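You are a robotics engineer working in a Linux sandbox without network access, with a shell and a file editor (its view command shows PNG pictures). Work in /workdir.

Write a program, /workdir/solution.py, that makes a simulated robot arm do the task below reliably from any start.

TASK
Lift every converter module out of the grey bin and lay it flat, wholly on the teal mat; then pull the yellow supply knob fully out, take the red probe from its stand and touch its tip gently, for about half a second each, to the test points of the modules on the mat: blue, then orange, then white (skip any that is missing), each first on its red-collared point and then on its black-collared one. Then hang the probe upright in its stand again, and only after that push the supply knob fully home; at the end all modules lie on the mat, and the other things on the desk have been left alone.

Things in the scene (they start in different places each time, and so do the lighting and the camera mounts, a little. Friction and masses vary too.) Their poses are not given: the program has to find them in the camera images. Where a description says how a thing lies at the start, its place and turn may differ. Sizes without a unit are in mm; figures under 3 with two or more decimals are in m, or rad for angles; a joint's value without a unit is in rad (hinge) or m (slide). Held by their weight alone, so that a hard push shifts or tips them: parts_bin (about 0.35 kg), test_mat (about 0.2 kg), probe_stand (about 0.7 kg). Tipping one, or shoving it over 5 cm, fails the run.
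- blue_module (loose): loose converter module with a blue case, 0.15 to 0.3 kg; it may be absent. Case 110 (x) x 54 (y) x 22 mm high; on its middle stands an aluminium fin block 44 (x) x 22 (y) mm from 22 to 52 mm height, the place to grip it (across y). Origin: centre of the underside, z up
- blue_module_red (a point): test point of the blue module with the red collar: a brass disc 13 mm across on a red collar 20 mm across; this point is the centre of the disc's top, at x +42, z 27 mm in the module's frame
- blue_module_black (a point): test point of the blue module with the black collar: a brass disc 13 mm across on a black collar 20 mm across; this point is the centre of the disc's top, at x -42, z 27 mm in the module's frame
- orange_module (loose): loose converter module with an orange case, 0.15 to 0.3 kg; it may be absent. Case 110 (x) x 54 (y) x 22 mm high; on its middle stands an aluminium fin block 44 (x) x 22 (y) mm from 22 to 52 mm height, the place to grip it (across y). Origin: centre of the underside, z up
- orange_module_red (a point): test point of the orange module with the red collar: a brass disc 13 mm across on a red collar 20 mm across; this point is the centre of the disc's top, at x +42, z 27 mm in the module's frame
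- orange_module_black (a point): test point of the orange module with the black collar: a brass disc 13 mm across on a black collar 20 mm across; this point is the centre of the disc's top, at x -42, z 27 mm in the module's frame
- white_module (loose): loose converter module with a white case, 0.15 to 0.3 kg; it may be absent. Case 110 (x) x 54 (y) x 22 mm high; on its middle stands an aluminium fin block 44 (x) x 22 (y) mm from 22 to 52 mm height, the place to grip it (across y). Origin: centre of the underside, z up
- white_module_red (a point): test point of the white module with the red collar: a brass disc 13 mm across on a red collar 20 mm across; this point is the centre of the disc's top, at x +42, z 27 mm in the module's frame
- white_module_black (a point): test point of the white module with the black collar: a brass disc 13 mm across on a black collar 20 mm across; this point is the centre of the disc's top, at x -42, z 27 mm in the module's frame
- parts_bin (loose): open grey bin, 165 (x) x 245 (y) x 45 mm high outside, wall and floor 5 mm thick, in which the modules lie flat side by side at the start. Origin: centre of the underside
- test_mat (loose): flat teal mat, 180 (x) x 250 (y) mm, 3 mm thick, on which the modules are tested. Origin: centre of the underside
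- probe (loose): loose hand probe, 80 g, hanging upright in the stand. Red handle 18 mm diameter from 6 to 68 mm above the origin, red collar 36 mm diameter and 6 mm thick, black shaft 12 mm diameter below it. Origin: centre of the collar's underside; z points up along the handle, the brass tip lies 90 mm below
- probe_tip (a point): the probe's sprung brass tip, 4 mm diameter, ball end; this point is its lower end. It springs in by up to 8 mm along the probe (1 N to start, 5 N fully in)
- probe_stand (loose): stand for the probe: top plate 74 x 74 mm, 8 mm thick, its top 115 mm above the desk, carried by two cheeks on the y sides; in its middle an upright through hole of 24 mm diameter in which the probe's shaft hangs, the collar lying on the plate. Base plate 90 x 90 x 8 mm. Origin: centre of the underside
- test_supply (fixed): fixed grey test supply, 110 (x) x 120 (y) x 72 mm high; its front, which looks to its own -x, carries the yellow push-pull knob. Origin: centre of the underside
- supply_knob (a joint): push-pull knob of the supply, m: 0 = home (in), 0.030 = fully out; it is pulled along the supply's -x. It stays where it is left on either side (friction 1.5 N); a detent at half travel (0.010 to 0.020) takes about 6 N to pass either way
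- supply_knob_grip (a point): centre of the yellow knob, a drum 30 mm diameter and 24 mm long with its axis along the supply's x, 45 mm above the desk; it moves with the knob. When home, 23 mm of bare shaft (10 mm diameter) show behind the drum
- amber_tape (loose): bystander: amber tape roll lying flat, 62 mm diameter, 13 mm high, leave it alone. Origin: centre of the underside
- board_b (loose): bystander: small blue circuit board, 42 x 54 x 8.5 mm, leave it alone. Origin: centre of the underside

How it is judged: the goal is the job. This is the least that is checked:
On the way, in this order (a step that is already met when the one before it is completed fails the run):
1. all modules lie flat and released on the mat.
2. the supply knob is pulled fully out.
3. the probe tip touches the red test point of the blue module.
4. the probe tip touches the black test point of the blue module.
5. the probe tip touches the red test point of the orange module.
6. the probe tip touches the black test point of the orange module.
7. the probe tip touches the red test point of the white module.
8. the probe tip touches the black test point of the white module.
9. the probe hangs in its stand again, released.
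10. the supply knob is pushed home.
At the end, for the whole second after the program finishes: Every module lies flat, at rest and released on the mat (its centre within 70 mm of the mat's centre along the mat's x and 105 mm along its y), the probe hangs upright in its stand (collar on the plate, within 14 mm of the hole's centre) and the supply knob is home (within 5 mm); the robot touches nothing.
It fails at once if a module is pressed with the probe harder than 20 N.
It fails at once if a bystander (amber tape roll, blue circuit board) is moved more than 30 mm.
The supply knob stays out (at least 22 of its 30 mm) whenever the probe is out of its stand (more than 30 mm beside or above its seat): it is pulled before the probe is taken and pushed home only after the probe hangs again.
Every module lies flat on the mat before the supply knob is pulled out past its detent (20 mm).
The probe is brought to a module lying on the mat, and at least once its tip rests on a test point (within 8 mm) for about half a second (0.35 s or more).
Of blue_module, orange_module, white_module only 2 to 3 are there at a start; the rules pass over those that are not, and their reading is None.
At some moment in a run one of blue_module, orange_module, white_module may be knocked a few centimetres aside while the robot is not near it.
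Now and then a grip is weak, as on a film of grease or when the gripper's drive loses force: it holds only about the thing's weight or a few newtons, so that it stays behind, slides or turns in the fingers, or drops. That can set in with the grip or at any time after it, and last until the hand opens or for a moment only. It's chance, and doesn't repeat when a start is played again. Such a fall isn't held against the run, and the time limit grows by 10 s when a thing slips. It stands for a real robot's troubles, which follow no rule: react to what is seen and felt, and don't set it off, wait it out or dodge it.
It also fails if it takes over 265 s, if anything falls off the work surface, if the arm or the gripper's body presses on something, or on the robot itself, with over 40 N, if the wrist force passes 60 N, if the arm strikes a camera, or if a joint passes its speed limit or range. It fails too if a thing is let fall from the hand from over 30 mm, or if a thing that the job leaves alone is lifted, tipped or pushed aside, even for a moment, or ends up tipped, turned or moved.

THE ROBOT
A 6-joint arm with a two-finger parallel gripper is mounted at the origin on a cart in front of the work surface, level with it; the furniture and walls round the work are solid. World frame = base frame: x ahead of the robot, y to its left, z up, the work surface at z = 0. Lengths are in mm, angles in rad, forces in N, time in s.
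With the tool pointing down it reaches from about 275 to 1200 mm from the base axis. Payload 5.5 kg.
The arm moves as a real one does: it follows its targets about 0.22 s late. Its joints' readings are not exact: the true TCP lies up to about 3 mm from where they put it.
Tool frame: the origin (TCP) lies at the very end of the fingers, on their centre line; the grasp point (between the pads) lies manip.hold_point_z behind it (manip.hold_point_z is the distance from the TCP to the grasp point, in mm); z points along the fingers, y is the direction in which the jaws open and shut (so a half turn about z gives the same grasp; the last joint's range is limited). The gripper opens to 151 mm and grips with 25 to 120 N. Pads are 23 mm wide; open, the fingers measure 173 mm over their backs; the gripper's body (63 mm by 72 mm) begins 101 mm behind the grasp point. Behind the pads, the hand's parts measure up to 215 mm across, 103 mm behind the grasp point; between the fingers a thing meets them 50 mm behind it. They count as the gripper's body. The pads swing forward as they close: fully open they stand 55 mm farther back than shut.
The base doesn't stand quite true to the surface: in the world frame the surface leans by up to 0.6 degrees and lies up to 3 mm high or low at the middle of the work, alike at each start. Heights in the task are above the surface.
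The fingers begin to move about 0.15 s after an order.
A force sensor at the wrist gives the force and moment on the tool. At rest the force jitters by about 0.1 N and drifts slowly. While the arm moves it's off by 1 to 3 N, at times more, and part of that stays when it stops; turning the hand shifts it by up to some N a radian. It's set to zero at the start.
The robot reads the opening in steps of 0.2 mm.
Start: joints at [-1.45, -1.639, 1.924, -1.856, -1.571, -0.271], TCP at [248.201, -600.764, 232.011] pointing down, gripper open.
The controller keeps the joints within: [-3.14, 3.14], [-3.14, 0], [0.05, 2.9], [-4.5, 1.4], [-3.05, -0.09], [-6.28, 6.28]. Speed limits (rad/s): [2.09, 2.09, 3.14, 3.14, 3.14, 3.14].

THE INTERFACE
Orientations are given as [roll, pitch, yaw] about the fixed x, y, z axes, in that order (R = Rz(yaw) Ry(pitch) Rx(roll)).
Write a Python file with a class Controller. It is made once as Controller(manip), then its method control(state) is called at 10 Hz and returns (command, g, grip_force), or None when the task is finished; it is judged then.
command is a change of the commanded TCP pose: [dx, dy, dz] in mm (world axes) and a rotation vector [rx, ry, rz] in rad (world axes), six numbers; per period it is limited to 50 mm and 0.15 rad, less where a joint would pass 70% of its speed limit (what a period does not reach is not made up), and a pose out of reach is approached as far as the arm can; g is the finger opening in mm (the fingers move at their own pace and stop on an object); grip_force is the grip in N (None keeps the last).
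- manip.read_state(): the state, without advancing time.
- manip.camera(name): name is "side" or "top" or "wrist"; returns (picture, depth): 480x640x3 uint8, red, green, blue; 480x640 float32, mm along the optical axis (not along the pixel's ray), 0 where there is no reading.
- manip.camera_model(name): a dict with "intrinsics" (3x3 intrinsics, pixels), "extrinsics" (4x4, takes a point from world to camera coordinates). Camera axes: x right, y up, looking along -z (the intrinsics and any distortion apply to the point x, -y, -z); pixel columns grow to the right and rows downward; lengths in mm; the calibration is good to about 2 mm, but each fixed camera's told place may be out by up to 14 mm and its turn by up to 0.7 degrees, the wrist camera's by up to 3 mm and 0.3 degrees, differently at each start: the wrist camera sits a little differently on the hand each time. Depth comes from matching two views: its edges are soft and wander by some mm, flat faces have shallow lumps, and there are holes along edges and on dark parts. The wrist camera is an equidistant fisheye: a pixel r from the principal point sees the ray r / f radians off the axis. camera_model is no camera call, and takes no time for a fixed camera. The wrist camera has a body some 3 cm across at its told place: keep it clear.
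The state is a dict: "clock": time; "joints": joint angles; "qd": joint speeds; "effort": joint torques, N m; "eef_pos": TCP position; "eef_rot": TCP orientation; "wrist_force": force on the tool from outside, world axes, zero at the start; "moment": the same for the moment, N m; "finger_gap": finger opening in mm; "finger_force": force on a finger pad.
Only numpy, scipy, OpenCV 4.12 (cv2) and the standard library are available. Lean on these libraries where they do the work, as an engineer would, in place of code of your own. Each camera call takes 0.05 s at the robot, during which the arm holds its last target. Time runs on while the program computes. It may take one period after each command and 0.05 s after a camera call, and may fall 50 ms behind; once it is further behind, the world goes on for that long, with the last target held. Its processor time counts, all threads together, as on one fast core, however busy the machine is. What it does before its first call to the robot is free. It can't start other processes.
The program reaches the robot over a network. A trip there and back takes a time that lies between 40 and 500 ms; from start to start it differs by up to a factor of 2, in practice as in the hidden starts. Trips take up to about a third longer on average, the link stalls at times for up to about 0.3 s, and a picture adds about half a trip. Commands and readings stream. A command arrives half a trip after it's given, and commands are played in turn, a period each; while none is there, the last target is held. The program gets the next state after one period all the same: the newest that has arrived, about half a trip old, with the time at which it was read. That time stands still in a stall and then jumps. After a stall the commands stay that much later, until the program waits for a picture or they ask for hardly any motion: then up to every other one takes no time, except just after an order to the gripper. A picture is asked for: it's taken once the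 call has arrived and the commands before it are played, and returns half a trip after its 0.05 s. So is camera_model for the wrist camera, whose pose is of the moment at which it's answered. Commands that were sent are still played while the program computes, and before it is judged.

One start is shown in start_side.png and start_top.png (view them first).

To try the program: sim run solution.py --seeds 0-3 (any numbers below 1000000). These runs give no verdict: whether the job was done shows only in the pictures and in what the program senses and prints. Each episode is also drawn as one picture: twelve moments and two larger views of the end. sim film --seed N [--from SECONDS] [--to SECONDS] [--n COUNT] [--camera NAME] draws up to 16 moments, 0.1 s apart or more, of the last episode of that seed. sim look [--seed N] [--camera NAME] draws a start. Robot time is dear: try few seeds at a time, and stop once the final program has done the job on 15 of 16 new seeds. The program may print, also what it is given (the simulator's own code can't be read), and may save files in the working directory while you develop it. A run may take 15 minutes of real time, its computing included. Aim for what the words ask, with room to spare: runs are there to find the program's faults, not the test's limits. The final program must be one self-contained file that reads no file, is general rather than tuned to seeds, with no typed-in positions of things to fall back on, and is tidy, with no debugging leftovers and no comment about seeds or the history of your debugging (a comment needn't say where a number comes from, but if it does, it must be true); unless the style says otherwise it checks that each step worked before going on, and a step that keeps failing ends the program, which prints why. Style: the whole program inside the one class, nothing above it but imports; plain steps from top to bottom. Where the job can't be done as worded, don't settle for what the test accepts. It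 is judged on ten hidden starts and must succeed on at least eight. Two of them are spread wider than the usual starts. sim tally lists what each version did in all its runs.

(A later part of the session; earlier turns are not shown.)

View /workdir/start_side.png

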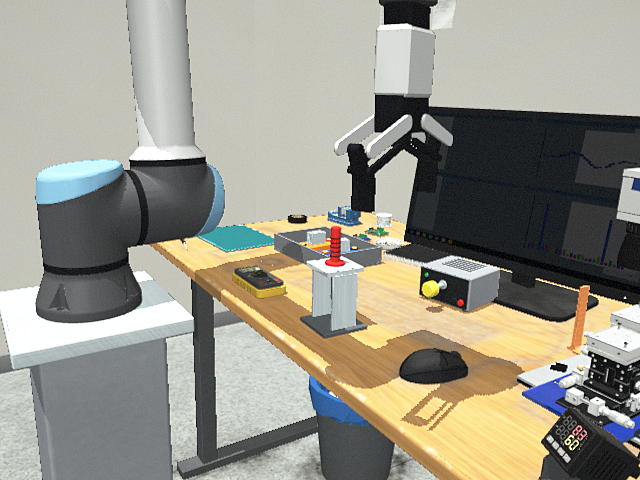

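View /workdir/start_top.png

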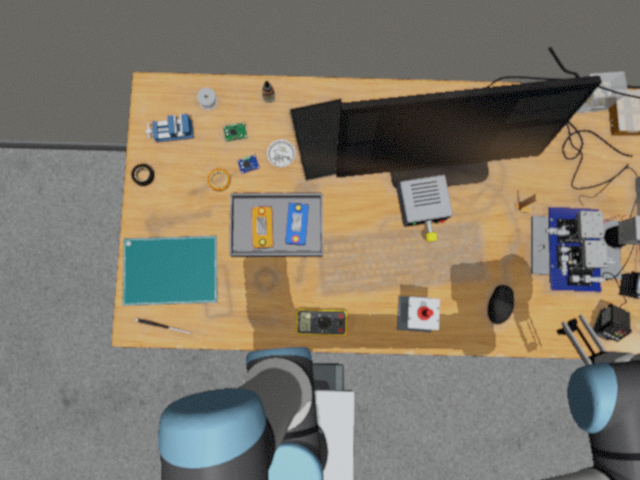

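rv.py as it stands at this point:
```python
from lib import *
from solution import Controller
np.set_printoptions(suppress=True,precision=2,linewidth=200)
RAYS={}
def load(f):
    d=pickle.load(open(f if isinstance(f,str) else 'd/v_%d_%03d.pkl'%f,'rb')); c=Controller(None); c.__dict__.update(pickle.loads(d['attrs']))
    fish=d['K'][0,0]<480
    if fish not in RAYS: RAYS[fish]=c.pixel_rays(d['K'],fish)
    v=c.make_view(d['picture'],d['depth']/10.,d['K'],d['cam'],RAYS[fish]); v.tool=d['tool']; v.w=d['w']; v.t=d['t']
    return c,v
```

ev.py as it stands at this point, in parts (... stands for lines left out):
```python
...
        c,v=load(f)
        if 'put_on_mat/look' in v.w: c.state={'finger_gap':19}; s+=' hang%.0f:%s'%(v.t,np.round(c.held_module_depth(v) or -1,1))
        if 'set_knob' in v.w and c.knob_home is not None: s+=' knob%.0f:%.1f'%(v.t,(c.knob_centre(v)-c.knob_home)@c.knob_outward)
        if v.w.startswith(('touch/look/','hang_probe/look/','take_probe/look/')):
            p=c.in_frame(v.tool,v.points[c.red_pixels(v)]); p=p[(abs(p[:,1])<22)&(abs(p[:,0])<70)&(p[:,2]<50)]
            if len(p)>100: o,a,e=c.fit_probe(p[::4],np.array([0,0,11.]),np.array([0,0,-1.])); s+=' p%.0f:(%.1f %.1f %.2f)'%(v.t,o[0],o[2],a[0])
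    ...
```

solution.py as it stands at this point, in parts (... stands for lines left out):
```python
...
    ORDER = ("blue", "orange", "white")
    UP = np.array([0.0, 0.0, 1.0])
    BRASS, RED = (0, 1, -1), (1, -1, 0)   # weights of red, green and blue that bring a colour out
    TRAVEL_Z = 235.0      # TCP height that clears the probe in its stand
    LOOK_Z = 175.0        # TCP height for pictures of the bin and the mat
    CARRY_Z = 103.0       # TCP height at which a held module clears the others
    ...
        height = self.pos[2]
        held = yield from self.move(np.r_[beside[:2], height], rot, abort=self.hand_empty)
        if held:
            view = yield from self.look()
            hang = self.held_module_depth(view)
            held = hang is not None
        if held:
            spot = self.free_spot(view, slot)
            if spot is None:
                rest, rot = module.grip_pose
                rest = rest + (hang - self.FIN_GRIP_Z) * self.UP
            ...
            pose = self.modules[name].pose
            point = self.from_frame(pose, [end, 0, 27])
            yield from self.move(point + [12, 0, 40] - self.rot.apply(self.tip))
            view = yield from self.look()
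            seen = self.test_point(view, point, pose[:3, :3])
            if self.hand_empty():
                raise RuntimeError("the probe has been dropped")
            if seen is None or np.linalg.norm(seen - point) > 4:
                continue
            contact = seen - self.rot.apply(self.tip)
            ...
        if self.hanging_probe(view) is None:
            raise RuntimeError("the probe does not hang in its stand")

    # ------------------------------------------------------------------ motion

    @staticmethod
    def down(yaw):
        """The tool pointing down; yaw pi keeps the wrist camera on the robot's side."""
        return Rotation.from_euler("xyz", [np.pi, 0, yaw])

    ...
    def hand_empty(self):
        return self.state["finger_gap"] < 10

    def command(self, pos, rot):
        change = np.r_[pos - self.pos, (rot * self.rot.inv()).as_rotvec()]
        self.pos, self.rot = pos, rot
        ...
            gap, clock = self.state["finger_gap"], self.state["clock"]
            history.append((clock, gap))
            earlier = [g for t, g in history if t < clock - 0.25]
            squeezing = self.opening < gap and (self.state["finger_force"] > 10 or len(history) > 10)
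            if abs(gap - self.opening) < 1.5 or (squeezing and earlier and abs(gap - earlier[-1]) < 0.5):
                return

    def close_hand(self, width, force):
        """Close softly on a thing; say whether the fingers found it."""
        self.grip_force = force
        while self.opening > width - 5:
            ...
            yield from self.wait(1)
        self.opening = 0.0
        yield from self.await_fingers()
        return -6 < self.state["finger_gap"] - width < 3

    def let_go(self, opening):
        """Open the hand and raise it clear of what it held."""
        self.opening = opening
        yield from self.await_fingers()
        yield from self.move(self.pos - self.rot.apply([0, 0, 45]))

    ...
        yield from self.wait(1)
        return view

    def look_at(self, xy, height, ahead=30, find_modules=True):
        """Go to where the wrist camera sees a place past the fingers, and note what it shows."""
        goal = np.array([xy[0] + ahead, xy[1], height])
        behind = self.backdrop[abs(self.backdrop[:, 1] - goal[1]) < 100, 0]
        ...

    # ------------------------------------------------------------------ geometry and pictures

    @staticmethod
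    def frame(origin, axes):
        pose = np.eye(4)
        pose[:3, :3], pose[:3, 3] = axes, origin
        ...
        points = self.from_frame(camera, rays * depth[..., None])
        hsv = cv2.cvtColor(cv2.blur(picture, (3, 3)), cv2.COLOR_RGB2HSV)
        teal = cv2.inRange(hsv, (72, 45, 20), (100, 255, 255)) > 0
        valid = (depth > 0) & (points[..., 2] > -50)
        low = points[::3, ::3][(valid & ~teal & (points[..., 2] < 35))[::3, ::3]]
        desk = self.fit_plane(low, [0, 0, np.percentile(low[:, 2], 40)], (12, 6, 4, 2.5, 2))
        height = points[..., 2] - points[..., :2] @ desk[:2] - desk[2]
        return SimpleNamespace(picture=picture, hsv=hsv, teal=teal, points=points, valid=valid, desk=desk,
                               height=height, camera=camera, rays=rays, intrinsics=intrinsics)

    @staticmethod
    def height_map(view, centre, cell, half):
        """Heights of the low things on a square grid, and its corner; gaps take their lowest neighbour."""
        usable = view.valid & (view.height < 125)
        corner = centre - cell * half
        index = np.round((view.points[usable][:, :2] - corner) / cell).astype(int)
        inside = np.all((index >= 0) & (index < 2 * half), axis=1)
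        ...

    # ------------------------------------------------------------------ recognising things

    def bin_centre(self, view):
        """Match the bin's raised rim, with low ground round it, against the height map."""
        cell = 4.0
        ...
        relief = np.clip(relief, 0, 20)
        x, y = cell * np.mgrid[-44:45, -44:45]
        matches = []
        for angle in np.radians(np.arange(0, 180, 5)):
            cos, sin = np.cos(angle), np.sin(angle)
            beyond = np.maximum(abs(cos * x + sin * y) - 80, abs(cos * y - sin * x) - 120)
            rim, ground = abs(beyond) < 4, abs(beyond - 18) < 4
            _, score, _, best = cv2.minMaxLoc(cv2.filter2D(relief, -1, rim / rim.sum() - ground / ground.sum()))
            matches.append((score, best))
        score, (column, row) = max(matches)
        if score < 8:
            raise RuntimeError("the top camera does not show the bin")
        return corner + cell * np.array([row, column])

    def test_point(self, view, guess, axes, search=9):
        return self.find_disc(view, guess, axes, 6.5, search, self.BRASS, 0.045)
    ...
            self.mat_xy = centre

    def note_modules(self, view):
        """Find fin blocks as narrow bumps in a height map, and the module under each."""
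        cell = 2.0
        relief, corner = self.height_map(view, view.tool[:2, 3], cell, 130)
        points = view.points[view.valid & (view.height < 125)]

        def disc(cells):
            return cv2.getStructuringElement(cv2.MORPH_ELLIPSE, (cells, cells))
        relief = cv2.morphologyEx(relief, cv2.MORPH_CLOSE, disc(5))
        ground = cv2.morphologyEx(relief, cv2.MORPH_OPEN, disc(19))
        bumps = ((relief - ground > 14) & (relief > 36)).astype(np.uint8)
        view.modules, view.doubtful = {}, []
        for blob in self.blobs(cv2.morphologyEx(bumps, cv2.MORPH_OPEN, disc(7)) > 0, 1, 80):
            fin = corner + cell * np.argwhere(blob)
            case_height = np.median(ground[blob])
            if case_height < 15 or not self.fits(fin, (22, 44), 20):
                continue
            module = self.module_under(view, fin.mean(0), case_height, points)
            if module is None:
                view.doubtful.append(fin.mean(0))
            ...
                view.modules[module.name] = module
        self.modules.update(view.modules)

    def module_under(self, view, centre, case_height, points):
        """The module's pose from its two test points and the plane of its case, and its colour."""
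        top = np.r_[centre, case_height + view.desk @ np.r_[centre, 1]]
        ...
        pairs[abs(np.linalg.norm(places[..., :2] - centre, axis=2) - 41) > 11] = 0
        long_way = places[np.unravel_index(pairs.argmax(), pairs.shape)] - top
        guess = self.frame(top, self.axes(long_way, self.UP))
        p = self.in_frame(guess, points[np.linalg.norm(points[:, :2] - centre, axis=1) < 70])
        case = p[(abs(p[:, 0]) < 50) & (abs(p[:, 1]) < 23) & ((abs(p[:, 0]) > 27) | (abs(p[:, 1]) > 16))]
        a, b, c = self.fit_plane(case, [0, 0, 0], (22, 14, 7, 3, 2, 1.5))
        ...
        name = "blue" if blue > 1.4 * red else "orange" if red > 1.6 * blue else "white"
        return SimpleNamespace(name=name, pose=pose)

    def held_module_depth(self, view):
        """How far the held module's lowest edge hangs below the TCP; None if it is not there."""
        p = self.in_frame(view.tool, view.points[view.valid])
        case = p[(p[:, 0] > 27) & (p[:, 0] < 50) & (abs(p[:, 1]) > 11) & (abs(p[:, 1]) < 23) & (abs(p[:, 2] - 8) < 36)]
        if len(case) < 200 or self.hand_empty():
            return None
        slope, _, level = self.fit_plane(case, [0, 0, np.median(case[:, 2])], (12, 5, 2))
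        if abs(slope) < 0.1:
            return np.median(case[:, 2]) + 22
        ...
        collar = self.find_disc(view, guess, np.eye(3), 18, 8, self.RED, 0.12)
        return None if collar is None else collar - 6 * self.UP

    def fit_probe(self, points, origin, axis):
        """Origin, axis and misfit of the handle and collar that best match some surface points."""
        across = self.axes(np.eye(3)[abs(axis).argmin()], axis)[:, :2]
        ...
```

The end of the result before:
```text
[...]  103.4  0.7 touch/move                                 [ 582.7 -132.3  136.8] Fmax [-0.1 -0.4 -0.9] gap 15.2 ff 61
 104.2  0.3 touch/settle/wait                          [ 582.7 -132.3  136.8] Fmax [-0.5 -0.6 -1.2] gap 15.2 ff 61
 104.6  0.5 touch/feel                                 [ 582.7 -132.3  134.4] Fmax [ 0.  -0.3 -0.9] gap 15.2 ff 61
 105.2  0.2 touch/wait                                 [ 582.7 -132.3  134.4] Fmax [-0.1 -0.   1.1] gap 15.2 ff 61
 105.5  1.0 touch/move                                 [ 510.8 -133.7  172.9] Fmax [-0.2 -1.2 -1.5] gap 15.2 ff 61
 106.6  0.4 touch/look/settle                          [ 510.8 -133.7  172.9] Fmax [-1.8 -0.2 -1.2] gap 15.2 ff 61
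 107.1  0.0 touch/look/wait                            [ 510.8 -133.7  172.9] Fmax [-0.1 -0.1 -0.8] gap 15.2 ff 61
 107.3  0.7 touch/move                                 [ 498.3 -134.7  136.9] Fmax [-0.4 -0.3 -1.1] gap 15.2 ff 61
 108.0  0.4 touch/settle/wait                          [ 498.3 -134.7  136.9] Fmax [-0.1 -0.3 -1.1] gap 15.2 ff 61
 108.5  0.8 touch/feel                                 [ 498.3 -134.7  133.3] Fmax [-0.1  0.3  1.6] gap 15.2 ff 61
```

```bash
cd /workdir; cat > dbg.py <<'E'
from rv import *
import sys
o=[]
for id,t in [tuple(map(int,a.split(':'))) for a in sys.argv[1:]]:
    for f in sorted(glob.glob(f'd/v_{id}_*.pkl')):
        if abs(pickle.load(open(f,'rb'))['t']-t)>.7: continue
        c,v=load(f)
        fd=c.find_disc
        def f2(view,g,ax,r,s,ft,least):
            pl,con=c.disc_contrast(view,g,ax,r,s,ft); b=np.unravel_index(con.argmax(),con.shape); print('   ',g,ax[:,2],pl[b]-g,con.max().round(3)); return fd(view,g,ax,r,s,ft,least)
        c.find_disc=f2
        c.note_modules(v); print(f,v.w,v.doubtful,list(v.modules))
        rel,_=c.height_map(v,v.tool[:2,3],2.,130)
        o.append(np.hstack([v.picture[...,::-1],hcol(v.height,-5,70,v.valid),cv2.resize(hcol(rel,-5,70,rel>-99),(480,480))]))
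cv2.imwrite('m.png',np.vstack(o))
E
python3 dbg.py 80527:41 872:29 872:67
```

View /workdir/m.png

```text
    [ 584.99 -223.19   31.28] [ 0.01 -0.    1.  ] [-2.31  1.64  0.03] 0.118
    [ 667.81 -209.13   30.7 ] [ 0.01 -0.    1.  ] [10.73 11.46 -0.03] 0.038
    [ 760.14 -387.98  102.21] [-0.76 -0.16  0.63] [-6.66 -6.46 -9.59] 0.001
    [ 735.27 -308.38   92.15] [-0.76 -0.16  0.63] [-5.2  -6.85 -7.94] 0.001
d/v_80527_012.pkl lay_modules_on_mat/look_at/look/settle/wait [array([ 626.36, -216.14]), array([ 751.5 , -347.39])] []
d/v_872_010.pkl lay_modules_on_mat/look_at/look/settle/wait [] []
    [562.94 -38.44  33.06] [ 0.01 -0.01  1.  ] [ 1.44 -6.42 -0.06] 0.117
    [479.14 -44.12  33.94] [ 0.01 -0.01  1.  ] [2.09 6.16 0.02] 0.122
    [ 727.34 -150.59   13.48] [-0.31 -0.07  0.95] [ 11.7  -11.62   3.05] 0.027
    [699.08 -71.57   9.77] [-0.31 -0.07  0.95] [ 3.39 17.27  2.37] 0.015
    [564.37 377.83  37.46] [ 0.01 -0.01  1.  ] [-2.22  2.3   0.04] 0.124
    [481.06 388.58  38.45] [ 0.01 -0.01  1.  ] [-1.22  6.21  0.06] 0.124
d/v_872_022.pkl lay_modules_on_mat/put_on_mat/look/settle/wait [array([ 714.78, -110.74])] ['white', 'blue']
```

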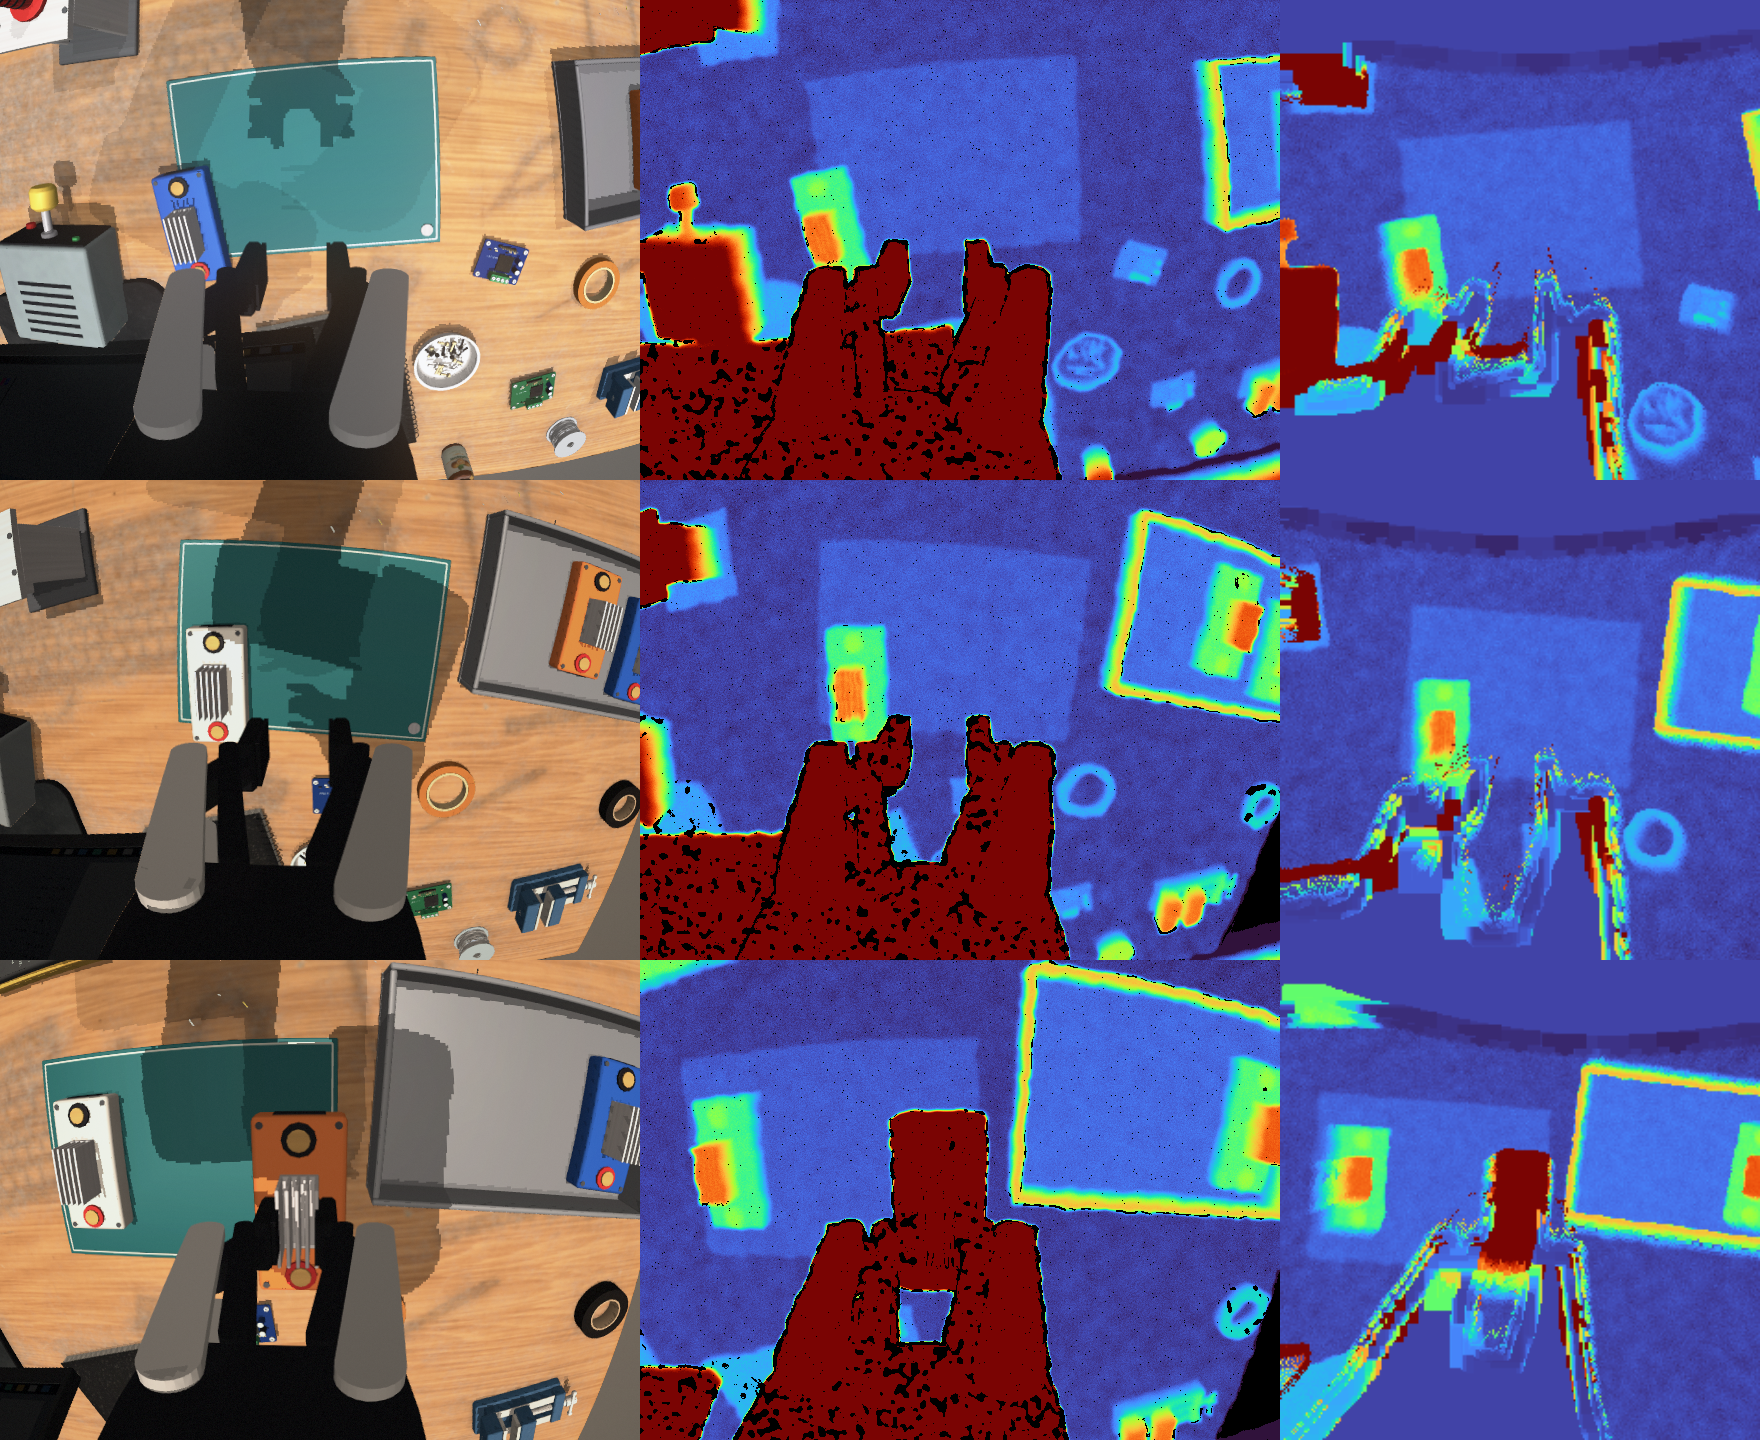

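```bash
cd /workdir; cp solution.py v1.py; python3 - <<'E'
exec(open('ed.py').read())
cut("    TRAVEL_Z =","    # ------------------------------------------------------------------ motion",'''    TRAVEL_Z = 245.0      # TCP height that clears the probe in its stand
    LOOK_Z = 180.0        # TCP height for pictures of the bin and the mat
    CARRY_Z = 103.0       # TCP height at which a held module clears the others
    FIN_GRIP_Z = 30.0     # finger ends above a module's underside
    PROBE_GRIP_Z = 11.0   # finger ends above the underside of the probe's collar
    OPENING = 31.0        # the open fingers are then no wider than a module
    SLOT_PITCH = 66.0     # from module to module on the mat
    STIFFNESS = 18.0      # of the arm, N/mm
    TRIES = 4

    def __init__(self, manip):
        cv2.setNumThreads(1)
        self.manip = manip
        self.opening, self.grip_force = self.OPENING, 60.0
        self.modules, self.slots = {}, {}
        self.mat = self.knob_home = None
        self.steps = self.job()

    def control(self, state):
        self.state = state
        if self.opening == 0 and not self.hand_empty():
            self.last_held_at = np.array(state["eef_pos"])
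        try:
            return next(self.steps, None)
        except RuntimeError as why:
            print(f"Stopped at {state['clock']:.0f} s: {why}")
            return None

    # ------------------------------------------------------------------ the job

    def job(self):
        self.pos, self.rot = self.measured_pose()
        self.survey()
        yield from self.calibrate_wrist_camera()
        yield from self.find_mat()
        yield from self.find_modules()
        yield from self.lay_modules_on_mat()
        points = [(name, collar) for name in self.ORDER if name in self.modules for collar in ("red", "black")]

        # One round does it, unless a module is knocked off the mat: that is put right with the supply off.
        for attempt in range(self.TRIES):
            if (yield from self.set_knob(out=True, watch_mat=attempt == 0)):
                yield from self.probe_points(points)
                yield from self.set_knob(out=False)
            yield from self.look_over_mat()
            yield from self.lay_modules_on_mat()
            if not points:
                print(f"Done at {self.state['clock']:.0f} s")
                return
        raise RuntimeError("the modules do not stay on the mat")

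    def survey(self):
        """Find the mat, the bin, the stand and the knob roughly, with the top camera."""
        view = self.first_top_view = self.top_view()
        hue, sat, _ = cv2.split(view.hsv)
        h = view.height

        def places(mask):
            return [view.points[b][:, :2] for b in self.blobs(mask & view.valid, 3, 6)]

        mats = places(view.teal & (h < 15))
        probes = places(view.red & (h > 90) & (h < 200))
        lid = view.points[view.valid & (abs(h - 72) < 8) & (sat < 90)][:, :2]
        knobs = [p for p in places((hue > 22) & (hue < 38) & (sat > 130) & (h > 18) & (h < 70))
                 if np.ptp(p, axis=0).max() < 55]
        knobs.sort(key=lambda p: -np.sum(abs(np.linalg.norm(lid - p.mean(0), axis=1) - 80) < 40))
        if not (mats and probes and knobs):
            raise RuntimeError("the top camera does not show the mat, the probe and the knob")
        self.mat_xy, self.stand_xy, self.knob_xy = mats[0].mean(0), probes[0].mean(0), knobs[0].mean(0)
        self.bin = self.bin_pose(view)
        tall = view.points[view.valid & (h > 140) & (h < 400)]
        self.backdrop = tall[tall[:, 0] > self.knob_xy[0] + 40]

    def calibrate_wrist_camera(self):
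        """See the probe under two turns of the hand; the disagreement is the mount's error."""
        model = self.manip.camera_model("wrist")
        self.intrinsics = model["intrinsics"]
        self.rays = self.pixel_rays(self.intrinsics, fisheye=True)
        self.mount = np.linalg.inv(model["extrinsics"] @ self.frame(self.pos, self.rot.as_matrix()))
        seen, turns = [], []
        for rot in (self.down(self.rot.as_euler("xyz")[2]), self.down(np.pi)):
            yield from self.move(np.r_[self.stand_xy, self.TRAVEL_Z], rot)
            probe = self.hanging_probe((yield from self.look()))
            if probe is None:
                raise RuntimeError("the probe is not in its stand")
            seen.append(probe[:2])
            turns.append(rot.as_matrix()[:2, :2])
        error = np.linalg.solve(turns[0] - turns[1], seen[0] - seen[1])
        if np.linalg.norm(error) > 12:
            raise RuntimeError("two views of the probe disagree")
        self.mount[:2, 3] -= error
        self.stand_xy = seen[1] - turns[1] @ error

    def find_mat(self):
        """Measure the mat; that also tells how far the top camera is out."""
        rough = self.mat_xy
        for height in (self.TRAVEL_Z, self.TRAVEL_Z + 60, self.TRAVEL_Z + 120):
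            self.note_mat((yield from self.look_at(rough, height, 35)))
            if self.mat is not None:
                self.top_error = np.r_[rough - self.mat_xy, 0]
                self.bin[:3, 3] -= self.top_error
                return
        raise RuntimeError("the mat is not where the top camera saw it")

    def find_modules(self):
        """Look into the bin until all that lies in it is known, and give each module a slot."""
        bin_xy = xy = self.bin[:2, 3]
        for attempt in range(self.TRIES):
            view = yield from self.look_at(xy, self.LOOK_Z + 30 + 20 * attempt)
            self.note_modules(view)
            things = view.points[self.below(view, 70) & (view.height > 20)]
            things = things[np.all(abs(self.in_frame(self.bin, things)[:, :2]) < [58, 98], axis=1)]
            for module in self.modules.values():
                things = things[np.any(abs(self.in_frame(module.pose, things)[:, :2]) > [62, 36], axis=1)]
            if len(things) < 400 and len(self.modules) >= 2:
                break
            xy = things[:, :2].mean(0) if len(things) else bin_xy
        else:
            raise RuntimeError("the contents of the bin cannot be made out")

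        # The nearest module goes to the farthest slot, so that none is carried over another.
        self.bin_side = np.sign(self.in_frame(self.mat, self.bin[:3, 3])[1])
        names = sorted(self.modules, key=lambda n: np.linalg.norm(self.modules[n].pose[:2, 3] - self.mat_xy))
        for k, name in enumerate(names):
            self.slots[name] = self.bin_side * self.SLOT_PITCH * (k - (len(names) - 1) / 2)

    # ------------------------------------------------------------------ modules

    def lay_modules_on_mat(self):
        """Move modules until the pictures show every one lying flat and wholly on the mat."""
        for _ in range(3 * self.TRIES):
            waiting = [n for n in self.slots if not self.on_mat(n)]
            if not waiting:
                return
            strays = [n for n in self.slots if any(self.blocks_slot(n, other) for other in waiting)]
            ready = [n for n in strays + waiting if not any(self.blocks_slot(other, n) for other in self.slots)]
            module = yield from self.locate((ready + waiting)[0])
            if (yield from self.pick(module)) and (yield from self.carry_to_mat(module)):
                yield from self.look_over_mat()
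        raise RuntimeError("the modules could not all be laid on the mat")

    def outline_on_mat(self, name):
        outline = [[x, y, 0] for x in (-55, 0, 55) for y in (-27, 0, 27)]
        return self.in_frame(self.mat, self.from_frame(self.modules[name].pose, outline))

    def on_mat(self, name):
        return np.all(abs(self.outline_on_mat(name)) < [87, 122, 6])

    def blocks_slot(self, name, owner):
        inside = abs(self.outline_on_mat(name)[:, :2] - [0, self.slots[owner]]) < [60, 31]
        return name != owner and inside.all(axis=1).any()

    def look_over_mat(self):
        """See afresh every module that is thought to lie on the mat."""
        view = yield from self.look_at(self.mat_xy, self.LOOK_Z, 40)
        self.note_mat(view)
        seen = self.note_modules(view)
        for name in self.slots:
            if name not in seen and self.on_mat(name):
                yield from self.locate(name)

    def locate(self, name, ahead=30):
        """Measure a module, searching from where it was last known to be."""
        last, bin_xy = self.modules[name].pose[:2, 3], self.bin[:2, 3]
        around = [last + shift for shift in ([60, 0], [20, 70], [20, -70], [-70, 0])]
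        for k, xy in enumerate([last, *around, self.mat_xy, (self.mat_xy + bin_xy) / 2, bin_xy]):
            view = yield from self.look_at(xy, self.TRAVEL_Z if k else self.LOOK_Z + 10, ahead)
            if name in self.note_modules(view):
                return self.modules[name]
        raise RuntimeError(f"the {name} module cannot be found")

    def pick(self, module):
        """Grip a module by its fins and lift it; say whether it is held firmly."""
        axes = module.pose[:3, :3]
        side = 1 if axes[0, 0] < 0 else -1
        grip = self.from_frame(module.pose, [0, 0, self.FIN_GRIP_Z])
        yield from self.move(grip + 48 * axes[:, 2], Rotation.from_matrix(axes * [side, -side, -1]))
        expected = self.from_frame(module.pose, [42 * side, 0, 27])
        seen = self.test_point((yield from self.look()), expected, axes)
        if seen is None or np.linalg.norm(seen - expected) > 3.5:
            return False
        yield from self.move(grip, speed=70)
        yield from self.settle(1.0)
        if (yield from self.close_hand(22, 60)):
            yield from self.move(np.r_[grip[:2], max(self.CARRY_Z, grip[2] + 45)], speed=120)
            if not self.grip_weak():
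                return True
            yield from self.set_down(self.from_frame(module.pose, [0, 0, 0]))
        yield from self.let_go()
        return False

    def carry_to_mat(self, module):
        """Lay the held module in its slot, or on the nearest free place; say whether it got there."""
        start, start_rot = module.pose[:3, 3], self.rot
        rot = self.down(np.arctan2(self.mat[1, 0], self.mat[0, 0]) + np.pi)
        slot = self.slots[module.name]
        beside = self.from_frame(self.mat, [10, slot + 95 * self.bin_side, 0])
        yield from self.move(np.r_[beside[:2], self.pos[2]], rot, abort=self.hand_empty)
        spot = self.free_spot((yield from self.look()), slot)
        if spot is None:
            spot, rot = start, start_rot
        yield from self.move(np.r_[spot[:2], self.pos[2]], rot, abort=self.hand_empty)
        yield from self.set_down(spot)
        if self.hand_empty():
            spot = self.last_held_at
        yield from self.let_go()
        module.pose = self.frame(spot, self.rot.as_matrix() * [1, -1, -1])
        return self.on_mat(module.name)

    def free_spot(self, view, slot):
        """The place on the mat nearest the slot where nothing lies in a module's way."""
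        things = self.in_frame(self.mat, view.points[self.below(view, 66) & (view.height > 17)][::3])
        spots = [(x, y) for x in (0, -20, 20) for y in np.r_[slot, np.arange(-90, 91, 3)]]
        for x, y in sorted(spots, key=lambda s: np.hypot(s[0], s[1] - slot)):
            if np.sum((abs(things[:, 0] - x) < 58) & (abs(things[:, 1] - y) < 30)) < 25:
                return self.from_frame(self.mat, [x, y, 0])
        return None

    def set_down(self, spot):
        """Lower the held module until it is felt to stand, allowing for a slip in the fingers."""
        for clearance in (18, 2.5):
            if self.hand_empty():
                return
            reach = self.held_module_reach((yield from self.look()))
            yield from self.move(np.r_[self.pos[:2], spot[2] + reach + clearance], speed=120, abort=self.hand_empty)
        yield from self.settle()
        if not self.hand_empty():
            yield from self.feel(-self.UP, max(reach - self.FIN_GRIP_Z, 0) + 7, 3.5)

    # ------------------------------------------------------------------ knob

    def set_knob(self, out, watch_mat=False):
        """Pull the knob out or push it home. Gives False if a module is seen to have left the mat."""
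        goal, at_stop = (30.0 if out else 0.0), False
        for attempt in range(self.TRIES + 1):
            view = yield from self.look_at(self.knob_xy, self.TRAVEL_Z, 25)
            knob = self.knob_centre(view)
            if self.knob_home is None:
                self.knob_home, self.knob_outward = knob, self.knob_axis(view, knob)
            outward = self.knob_outward
            travel = (knob - self.knob_home) @ outward
            way = outward if out else -outward
            to_go = goal - travel if out else travel
            if to_go < (5 if at_stop else 0.5):
                return True
            if attempt == self.TRIES:
                raise RuntimeError("the knob will not " + ("come out" if out else "go home"))
            rot = self.knob_grip_rotation(view, knob + (30 - travel) * outward)
            along = rot.apply([0, 0, 1])
            grip = knob + 12 * along - 2 * outward
            self.opening = 44.0
            yield from self.move(grip - 190 * along, rot)
            yield from self.move(grip, speed=180)
            yield from self.settle()
            if watch_mat and self.thing_over_mat_edge():
                yield from self.move(grip - 190 * along)
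                self.opening = self.OPENING
                return False
            free = self.state["wrist_force"]
            at_stop = (yield from self.close_hand(30, 40)) and (yield from self.slide(way, to_go, free))
            self.opening = 42.0
            yield from self.await_fingers()
            yield from self.move(self.pos - 190 * along)
            self.opening = self.OPENING

    def knob_grip_rotation(self, view, pulled_knob):
        """Jaws across the knob; the hand leans over the supply if the stand is close."""
        upright = self.down(np.arctan2(self.knob_outward[1], self.knob_outward[0]))
        stand = view.points[view.valid & (view.height > 85) & (view.height < 200)]
        for lean in (0.0, 0.1, 0.2):
            rot = upright * Rotation.from_rotvec([0, lean, 0])
            p = rot.inv().apply(stand - pulled_knob)
            half_thickness = np.where(p[:, 2] > -100, 24, 37)
            if np.sum((p[:, 0] > 0) & (p[:, 0] < half_thickness + 10) & (abs(p[:, 1]) < 70)) < 10:
                break
        return rot

    def slide(self, way, length, free):
        """Give way to the side force of the grip, then drive the knob; say whether its stop was felt."""
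        side = self.state["wrist_force"] - free
        start = self.pos + (side - (side @ way) * way) / self.STIFFNESS
        yield from self.move(start)
        if not (yield from self.move(start + max(length - 4, 0) * way, speed=22,
                                     abort=lambda: self.load(free) > 30 or self.hand_empty())):
            return False
        yield from self.settle(1.5)
        return (yield from self.feel(way, 8, 6.0))

    # ------------------------------------------------------------------ probe

    def probe_points(self, points):
        """Work off the list of test points; the probe hangs in its stand again afterwards."""
        for _ in range(self.TRIES):
            if (yield from self.take_probe()):
                while points and (yield from self.touch(*points[0])):
                    points.pop(0)
            yield from self.return_probe()
            if not points or not all(self.on_mat(name) for name in self.slots):
                return
        raise RuntimeError("the probe cannot be held firmly")

    def take_probe(self):
        """Draw the probe out of its stand; say whether it is held well."""
        view = yield from self.look_at(self.stand_xy, self.TRAVEL_Z, 0)
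        origin = self.hanging_probe(view)
        if origin is None:
            raise RuntimeError("the probe is not in its stand")
        self.seat = self.stand_hole(view, origin)
        self.held_origin, self.held_axis = self.PROBE_GRIP_Z * self.UP, -self.UP
        grip = self.last_held_at = origin + self.PROBE_GRIP_Z * self.UP
        yield from self.move(grip + 75 * self.UP)
        yield from self.move(grip, speed=100)
        yield from self.settle()
        if not (yield from self.close_hand(18, 60)):
            yield from self.let_go()
            return False
        if not (yield from self.move(grip + 118 * self.UP, speed=110, abort=self.grip_weak)):
            return False
        return self.probe_held_well((yield from self.look()))

    def probe_held_well(self, view):
        return (self.measure_held_probe(view) and not self.grip_weak()
                and abs(self.held_axis[0]) < 0.12 and self.held_origin[2] < self.PROBE_GRIP_Z + 12)

    def touch(self, name, collar):
        """Rest the tip on a test point. Gives False if the grip has gone bad or a module has left the mat."""
        for attempt in range(self.TRIES):
            if attempt or collar == "red":
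                yield from self.locate(name, ahead=60)
            if self.grip_weak() or not all(self.on_mat(n) for n in self.slots):
                return False
            pose = self.modules[name].pose
            expected = self.from_frame(pose, [42 if collar == "red" else -42, 0, 27])
            yield from self.move(expected + [12, 0, 44] - self.tip_offset())
            view = yield from self.look()
            if not self.probe_held_well(view):
                return False
            point = self.test_point(view, expected, pose[:3, :3])
            if point is None or np.linalg.norm(point - expected) > 4:
                continue
            contact = point - self.tip_offset()
            touched = yield from self.move(contact + 3 * self.UP, speed=90, abort=self.grip_weak)
            if touched:
                yield from self.settle()
                free = self.state["wrist_force"]
                touched = yield from self.feel(-self.UP, 7, 1.4, back_off=False)
                yield from self.wait(3)
                touched = touched and self.state["wrist_force"][2] - free[2] > 0.9 and not self.grip_weak()
            yield from self.move(np.r_[self.pos[:2], contact[2] + 46])
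            if touched:
                return True
        raise RuntimeError(f"the {collar} point of the {name} module could not be touched")

    def tip_offset(self):
        return self.rot.apply(self.held_origin - 90 * self.held_axis)

    def return_probe(self):
        """Get the probe into its stand from the hand, or from wherever it has fallen."""
        for _ in range(self.TRIES + 2):
            if self.opening == 0 and not self.hand_empty():
                yield from self.hang_probe()
                continue
            if self.opening == 0:
                yield from self.let_go()
            if np.linalg.norm(self.last_held_at[:2] - self.stand_xy) < 70:
                view = yield from self.look_at(self.stand_xy, self.TRAVEL_Z, 0)
                if self.hanging_probe(view) is not None:
                    return
            yield from self.rescue_probe()
        raise RuntimeError("the probe could not be hung in its stand")

    def hang_probe(self):
        """Lower the probe upright into the hole in stages, watching how it sits in the fingers."""
        if not self.measure_held_probe((yield from self.look())):
            return
        pitch = np.arctan2(self.held_axis[0], -self.held_axis[2])
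        yaw = np.pi if abs(pitch) < 0.3 else np.pi + np.sign(pitch) * np.pi / 2
        rot = self.down(yaw) * Rotation.from_rotvec([0, pitch, 0])

        def goal(rise):
            return self.seat + rise * self.UP - rot.apply(self.held_origin)

        stages = (108, 85, 62, 14, 2.5)
        if np.linalg.norm(self.pos[:2] - goal(0)[:2]) < 8 and self.pos[2] < goal(85)[2]:
            stages = [rise for rise in stages if goal(rise)[2] < self.pos[2] or rise < 20]
        else:
            high = goal(118)
            yield from self.move(np.r_[self.pos[:2], high[2]], self.down(np.pi))
            yield from self.move(high, self.down(yaw), abort=self.hand_empty)
        free = None
        for rise in stages:
            yield from self.move(goal(rise), rot, speed=90, abort=self.hand_empty)
            if not self.measure_held_probe((yield from self.look())):
                return
            if free is None:
                free = self.state["wrist_force"]
            if rise > 80 and self.state["wrist_force"][2] - free[2] > 1.5:
                yield from self.move(goal(118))
                return
        yield from self.feel(-self.UP, 7, 2.5)
        yield from self.let_go()

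    def rescue_probe(self):
        """Pick up the fallen probe so that the hand can bring it upright.

        That takes a slanting grip, for which there is room in the empty bin: it is laid there first.
        """
        origin, axis, view = yield from self.find_fallen_probe(self.last_held_at[:2])
        along_bin = self.bin[:3, 1]
        in_bin = np.all(abs(self.in_frame(self.bin, origin + 37 * axis)[:2] - [0, 25]) < 35)
        slanting = in_bin and axis @ along_bin > 0.85
        if not (yield from self.grip_fallen_probe(origin, axis, view, 0.75 if slanting else 0.0)):
            return
        if slanting or axis[2] > 0.6:
            return
        jaws = np.cross(along_bin, self.UP) * np.sign(self.held_axis[0])
        rot = Rotation.from_matrix(self.axes(jaws, along_bin) @ self.axes([0, 1, 0], self.held_axis).T)
        place = self.from_frame(self.bin, [0, -5, 0]) - rot.apply(self.held_origin) * [1, 1, 0]
        yield from self.move(np.r_[place[:2], self.pos[2]], rot, abort=self.hand_empty)
        if not self.hand_empty():
            floor = view.desk @ np.r_[place[:2], 1] + 5
            yield from self.move(np.r_[place[:2], floor + 26 - rot.apply(self.held_origin)[2]], speed=160)
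            yield from self.settle()
            yield from self.feel(-self.UP, 12, 1.5)
        yield from self.let_go()

    def find_fallen_probe(self, xy):
        for shift in ([0, 0], [-130, 0], [0, 170], [0, -170], [100, 0], [-130, 220], [-130, -220]):
            view = yield from self.look_at(xy + shift, self.TRAVEL_Z)
            found = self.fallen_probe(view)
            if found:
                view = yield from self.look_at(found[0][:2] + 30 * found[1][:2], found[0][2] + 150)
                return *(self.fallen_probe(view) or found), view
        raise RuntimeError("the probe has fallen and cannot be found")

    def grip_fallen_probe(self, origin, axis, view, lean):
        """Grip the handle where the fingers have most room, the hand leaning towards its end, and lift."""
        heading = np.arctan2(axis[1], axis[0])
        if lean or axis[0] > 0:
            heading += np.pi
        rot = self.down(heading) * Rotation.from_rotvec([0, lean, 0])
        along = rot.apply([0, 0, 1])

        def ground_under_fingers(point):
            p = self.down(heading).inv().apply(view.points[self.below(view, 200)] - point)
            under = p[(abs(p[:, 0]) < 14) & (abs(p[:, 1]) > 14) & (abs(p[:, 1]) < 29), 2]
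            return max(-np.percentile(under, 3), -8) if len(under) else 0

        grip = min((origin + s * axis for s in (37, 28, 46, 22, 55)), key=ground_under_fingers)
        stand_off = max(ground_under_fingers(grip), -3) + 6
        yield from self.move(grip - 110 * along, rot)
        yield from self.move(grip - stand_off * along, speed=80)
        yield from self.settle()
        if (yield from self.feel(along, stand_off + 9, 3.0)):
            yield from self.move(self.pos - 2 * along)
        self.held_origin, self.held_axis = rot.inv().apply(origin - self.pos), rot.inv().apply(axis)
        self.last_held_at = self.pos
        if not (yield from self.close_hand(18, 60)):
            yield from self.let_go()
            return False
        yield from self.move(self.pos + 90 * self.UP, speed=100)
        yield from self.move(np.r_[self.pos[:2], self.TRAVEL_Z], self.down(heading))
        yield from self.move(self.pos, self.down(np.pi))
        return not self.hand_empty()

''')
rep('''    def command(self''','''    def grip_weak(self):
        return self.hand_empty() or self.state["finger_force"] < 0.4 * self.grip_force

    def command(self''')
rep("return -6 < self.state[\"finger_gap\"] - width < 3","return -6 < self.state[\"finger_gap\"] - width < 3 and not self.grip_weak()")
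rep("say whether the fingers found it.","say whether the fingers hold it firmly.")
rep('''let_go(self, opening):''','''let_go(self):''')
rep('''        self.opening = opening
''','''        self.opening = self.OPENING
''')
rep("self.state[\"finger_force\"] > 10 or","self.state[\"finger_force\"] > 3 or")
rep("def look_at(self, xy, height, ahead=30, find_modules=True):","def look_at(self, xy, height, ahead=30):")
rep("past the fingers, and note what it shows.","past the fingers, and take a picture.")
rep('''        view = yield from self.look()
        if find_modules:
            self.note_mat(view)
            self.note_modules(view)
        return view
''','''        return (yield from self.look())

    def top_view(self):
        model = self.manip.camera_model("top")
        picture, depth = self.manip.camera("top")
        rays = self.pixel_rays(model["intrinsics"], fisheye=False)
        return self.make_view(picture, depth, model["intrinsics"], np.linalg.inv(model["extrinsics"]), rays)
''')
rep('''        valid = (depth > 0)''','''        red = ((hsv[..., 0] < 7) | (hsv[..., 0] > 170)) & (hsv[..., 1] > 115)
        valid = (depth > 0)''')
rep('''teal=teal, points=points, valid=valid, desk=desk,
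                               height=height,''','''teal=teal, red=red, points=points, valid=valid,
                               desk=desk, height=height,''')
cut("    @staticmethod\n    def height_map","        corner = centre",'''    @staticmethod
    def below(view, ceiling):
        """The pixels below a height, without the false depths that fringe the things above it."""
        above = (view.valid & (view.height > ceiling)).astype(np.uint8)
        return view.valid & (cv2.dilate(above, np.ones((11, 11), np.uint8)) == 0)

    def height_map(self, view, centre, cell, half):
        """Heights of the low things on a square grid, and its corner; gaps take their lowest neighbour."""
        usable = self.below(view, 115)
''')
rep("def bin_centre(self, view)","def bin_pose(self, view)")
rep("np.arange(0, 180, 5)","np.arange(-90, 90, 4)")
rep("matches.append((score, best))\n        score, (column, row) = max(matches)","matches.append((score, best, cos, sin))\n        score, (column, row), cos, sin = max(matches)")
rep("        return corner + cell * np.array([row, column])\n",'''        return self.frame(np.r_[corner + cell * np.array([row, column]), 0], self.axes([cos, sin, 0], self.UP))

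    def thing_over_mat_edge(self):
        """Whether the top camera shows something new and module-high just outside the mat."""
        view, first = self.top_view(), self.first_top_view
        risen = self.below(view, 75) & first.valid & (view.height - first.height > 14)
        p = self.in_frame(self.mat, view.points[risen] - self.top_error)
        beyond = np.max(abs(p[:, :2]) - [90, 125], axis=1)
        return np.sum((beyond > -3) & (beyond < 50)) > 25
''')
rep('''        """Find fin blocks as narrow bumps in a height map, and the module under each."""''','''        """Find fin blocks as narrow bumps in a height map, and the module under each; give those seen."""''')
rep("        points = view.points[view.valid & (view.height < 125)]\n","")
rep("view.modules, view.doubtful = {}, []","seen = {}")
cut("            module = self.module_under(","    def module_under",'''            module = self.module_under(view, fin.mean(0), case_height)
            if module is not None:
                seen[module.name] = module
        self.modules.update(seen)
        return seen

''')
rep("centre, case_height, points):","centre, case_height):")
rep("        p = self.in_frame(guess, points[np.linalg.norm(points[:, :2] - centre, axis=1) < 70])","        p = self.in_frame(guess, view.points[view.valid & (view.height < 115)])")
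cut("    def held_module_depth","        slope, _, level",'''    def held_module_reach(self, view):
        """How far the held module's lowest edge lies below the TCP, from the top of its case."""
        p = self.in_frame(view.tool, view.points[view.valid])
        case = p[np.all(abs(np.c_[p[:, 0], abs(p[:, 1]), p[:, 2]] - [38, 17, 6]) < [12, 6, 36], axis=1)]
        if len(case) < 200:
            return 70.0
''')
cut("    def fit_probe(","        across =",'''    def stand_hole(self, view, probe):
        """The middle of the stand's top plate; the place of the probe if the plate is not all seen."""
        near = np.linalg.norm(view.points[..., :2] - probe[:2], axis=2) < 65
        for plate in self.blobs(view.valid & near & (abs(view.height - 115) < 3), 3, 1000):
            centre, sides, _ = self.rectangle(view.points[plate][:, :2])
            if abs(sides - 74).max() < 5:
                return np.r_[centre, probe[2]]
        return probe

    def measure_held_probe(self, view):
        """Update where the probe sits between the jaws; say whether it is there."""
        p = self.in_frame(view.tool, view.points[ndimage.binary_erosion(view.red) & view.valid])
        p = p[np.all(abs(p) < [75, 22, 80], axis=1)]
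        if self.hand_empty() or len(p) < 100:
            return False
        starts = [self.held_origin - slip * self.held_axis for slip in (0, 25)]
        origin, axis, _ = min((self.fit_probe(p, start, self.held_axis) for start in starts), key=lambda f: f[2])
        if abs(axis[0]) < 0.3:
            # The outlines of the collar and of the handle's end are sharper than the depth.
            across = view.tool[:3, :3] @ self.axes([1, 0, 0], axis)
            ends = [self.find_disc(view, self.from_frame(view.tool, origin + s * axis), across, r, 3, self.RED, 0.04)
                    for s, r in ((0, 18), (68, 9))]
            if ends[0] is not None and ends[1] is not None:
                origin, end = self.in_frame(view.tool, np.array(ends))
                axis = end - origin
        self.held_origin = origin * [1, 0, 1]
        self.held_axis = axis * [1, 0, 1] / np.hypot(axis[0], axis[2])
        return True

    def fallen_probe(self, view):
        """Origin and axis of the probe where it lies, or None."""
        fits = []
        for blob in self.blobs(ndimage.binary_erosion(view.red) & view.valid, 7, 200):
            p = view.points[blob]
            length_way = np.linalg.svd(p - p.mean(0), full_matrices=False)[2][0]
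            if np.ptp(np.percentile(p @ length_way, [2, 98])) > 45:
                fits += [self.fit_probe(p, p.mean(0) - 28 * way - 7 * self.UP, way)
                         for way in (length_way, -length_way)]
        fits = sorted((f for f in fits if f[2] < 1.8), key=lambda f: f[2])
        return fits[0][:2] if fits else None

    def fit_probe(self, points, origin, axis):
        """Origin, axis and misfit of the handle and collar that best match some surface points."""
        points = points[::1 + len(points) // 600]
''')
s=s[:s.index("\n    @staticmethod\n    def red_pixels")]
save()
E
sed -i "s/'steps','rays'/'steps','rays','first_top_view'/" harness.txt
python3 - <<'E'
from rv import *
for id in (21631,53106,28187,14602,80527,872,93696):
  s=''
  for f in sorted(glob.glob(f'd/v_{id}_*.pkl')):
    if not pickle.load(open(f,'rb'))['w'].startswith(('touch/look/','hang_probe/look/','take_probe/look/')): continue
    c,v=load(f); c.state={'finger_gap':15}; c.held_origin,c.held_axis=11*c.UP,-c.UP
    c.measure_held_probe(v); s+=' (%.1f %.1f %.1f)'%(c.held_origin[0],(c.held_origin-90*c.held_axis)[0],c.held_origin[2])
  print(id,s)
for f in sorted(glob.glob(f'd/v_*.pkl')):
    w=pickle.load(open(f,'rb'))['w']
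    if w.startswith('take_probe/look_at'):
        c,v=load(f); o=c.hanging_probe(v); print(f,c.stand_hole(v,o)-o)
    if 'put_on_mat/look' in w:
        c,v=load(f); print(f[4:-4],c.held_module_reach(v).round(1),[c.in_frame(c.mat,c.free_spot(v,s))[:2].round() for s in list(c.slots.values())],list(c.slots.values()))
E
```

```text
21631  (-0.9 -3.2 11.4) (-0.5 -2.0 11.5) (-0.5 -2.5 11.6) (-0.6 -2.7 11.6) (-0.5 -1.8 11.5)
53106  (-1.1 -3.4 10.9) (-0.6 -2.1 11.1) (-1.1 -3.6 10.9) (-0.8 -2.6 11.0) (-0.9 -2.8 11.0) (-0.9 -3.6 10.8) (-1.1 -3.5 11.0) (-1.0 -2.5 10.9)
28187  (-0.4 -3.0 12.7) (-0.5 -3.4 12.7) (-0.1 -2.3 12.5) (-0.1 -2.4 12.8) (-0.7 -3.8 12.6) (-0.4 -3.3 12.7)
14602  (-0.4 -3.0 13.6) (-0.3 -2.2 13.7) (-0.3 -2.6 13.5) (-0.2 -2.3 13.7) (0.0 -2.3 13.6) (-0.6 -3.6 13.6) (-0.5 -3.1 13.5) (-0.4 -2.9 13.5)
80527  (-1.4 -2.9 11.2) (-1.2 -1.9 11.1) (-1.3 -2.5 11.2) (-1.4 -2.7 11.2) (-1.1 -2.2 11.0) (-1.2 -1.6 11.2) (-1.5 -3.2 11.0) (-1.3 -3.0 11.1)
872  (-1.2 -3.5 11.8) (-0.7 -2.3 11.7) (-0.9 -2.6 11.8) (-0.9 -2.9 11.7) (-0.9 -3.1 12.0) (-0.9 -2.6 11.8) (-0.9 -2.9 11.7) (-1.1 -3.1 11.9)
93696  (-0.8 -2.8 11.9) (-0.3 -1.6 11.9) (-0.4 -2.7 11.9) (-0.1 -1.8 12.0) (-0.1 -1.9 12.0) (-0.7 -2.8 11.9)
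14602_010 29.8 [array([ -0., -66.]), array([0., 0.]), array([ 0., 66.])] [np.float64(-66.0), np.float64(-0.0), np.float64(66.0)]
14602_014 29.7 [array([ -0., -15.]), array([0., 0.]), array([-0., 66.])] [np.float64(-66.0), np.float64(-0.0), np.float64(66.0)]
14602_018 29.8 [array([ 0., 57.]), array([ 0., 57.]), array([-0., 66.])] [np.float64(-66.0), np.float64(-0.0), np.float64(66.0)]
d/v_14602_022.pkl [ 0.65 -0.16  0.  ]
21631_008 30.8 [array([ 0., 33.]), array([ -0., -33.])] [np.float64(33.0), np.float64(-33.0)]
21631_012 30.8 [array([  0., -24.]), array([  0., -33.])] [np.float64(33.0), np.float64(-33.0)]
d/v_21631_016.pkl [ 0.13 -0.43  0.  ]
28187_007 31.1 [array([ 0., 33.]), array([ -0., -33.])] [np.float64(33.0), np.float64(-33.0)]
28187_011 34.2 [array([ -0., -27.]), array([  0., -33.])] [np.float64(33.0), np.float64(-33.0)]
d/v_28187_015.pkl [0.05 0.64 0.  ]
53106_007 30.6 [array([ 0., 66.]), array([0., 0.]), array([ -0., -66.])] [np.float64(66.0), np.float64(0.0), np.float64(-66.0)]
53106_011 30.6 [array([-0.,  9.]), array([0., 0.]), array([ -0., -66.])] [np.float64(66.0), np.float64(0.0), np.float64(-66.0)]
53106_015 30.6 [array([  0., -57.]), array([  0., -57.]), array([ -0., -66.])] [np.float64(66.0), np.float64(0.0), np.float64(-66.0)]
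d/v_53106_019.pkl [ 0.18 -0.76  0.  ]
80527_007 30.6 [array([ -0., -66.]), array([0., 0.]), array([ 0., 66.])] [np.float64(-66.0), np.float64(-0.0), np.float64(66.0)]
80527_011 30.7 [array([ -0., -66.]), array([0., 0.]), array([ 0., 66.])] [np.float64(-66.0), np.float64(-0.0), np.float64(66.0)]
80527_016 30.6 [array([ -0., -66.]), array([0., 0.]), array([ 0., 66.])] [np.float64(-66.0), np.float64(-0.0), np.float64(66.0)]
80527_020 30.7 [array([ -0., -15.]), array([0., 0.]), array([ 0., 66.])] [np.float64(-66.0), np.float64(-0.0), np.float64(66.0)]
80527_024 30.7 [array([ 0., 54.]), array([ 0., 54.]), array([ 0., 66.])] [np.float64(-66.0), np.float64(-0.0), np.float64(66.0)]
d/v_80527_028.pkl [ 0.53 -0.3   0.  ]
872_009 30.8 [array([  0., -66.]), array([0., 0.]), array([-0., 66.])] [np.float64(-66.0), np.float64(-0.0), np.float64(66.0)]
872_014 31.0 [array([  0., -66.]), array([0., 0.]), array([-0., 66.])] [np.float64(-66.0), np.float64(-0.0), np.float64(66.0)]
872_018 31.0 [array([ -0., -66.]), array([0., 0.]), array([ 0., 66.])] [np.float64(-66.0), np.float64(-0.0), np.float64(66.0)]
872_022 31.1 [array([ -0., -15.]), array([0., 0.]), array([-0., 66.])] [np.float64(-66.0), np.float64(-0.0), np.float64(66.0)]
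872_026 31.1 [array([-0., 60.]), array([-0., 60.]), array([ 0., 66.])] [np.float64(-66.0), np.float64(-0.0), np.float64(66.0)]
d/v_872_030.pkl [ 0.56 -0.58  0.  ]
93696_007 31.0 [array([ -0., -33.]), array([ 0., 33.])] [np.float64(-33.0), np.float64(33.0)]
93696_011 30.9 [array([  0., -33.]), array([ 0., 90.])] [np.float64(-33.0), np.float64(33.0)]
d/v_93696_015.pkl [0.21 0.11 0.  ]
9716_007 30.9 [array([  0., -66.]), array([0., 0.]), array([-0., 66.])] [np.float64(-66.0), np.float64(-0.0), np.float64(66.0)]
9716_011 31.1 [array([-0., -6.]), array([0., 0.]), array([ 0., 66.])] [np.float64(-66.0), np.float64(-0.0), np.float64(66.0)]
9716_015 31.0 [array([  0., -66.]), array([20., 27.]), array([-0., 66.])] [np.float64(-66.0), np.float64(-0.0), np.float64(66.0)]
9716_019 31.0 [array([ 0., 60.]), array([ 0., 60.]), array([-0., 66.])] [np.float64(-66.0), np.float64(-0.0), np.float64(66.0)]
```

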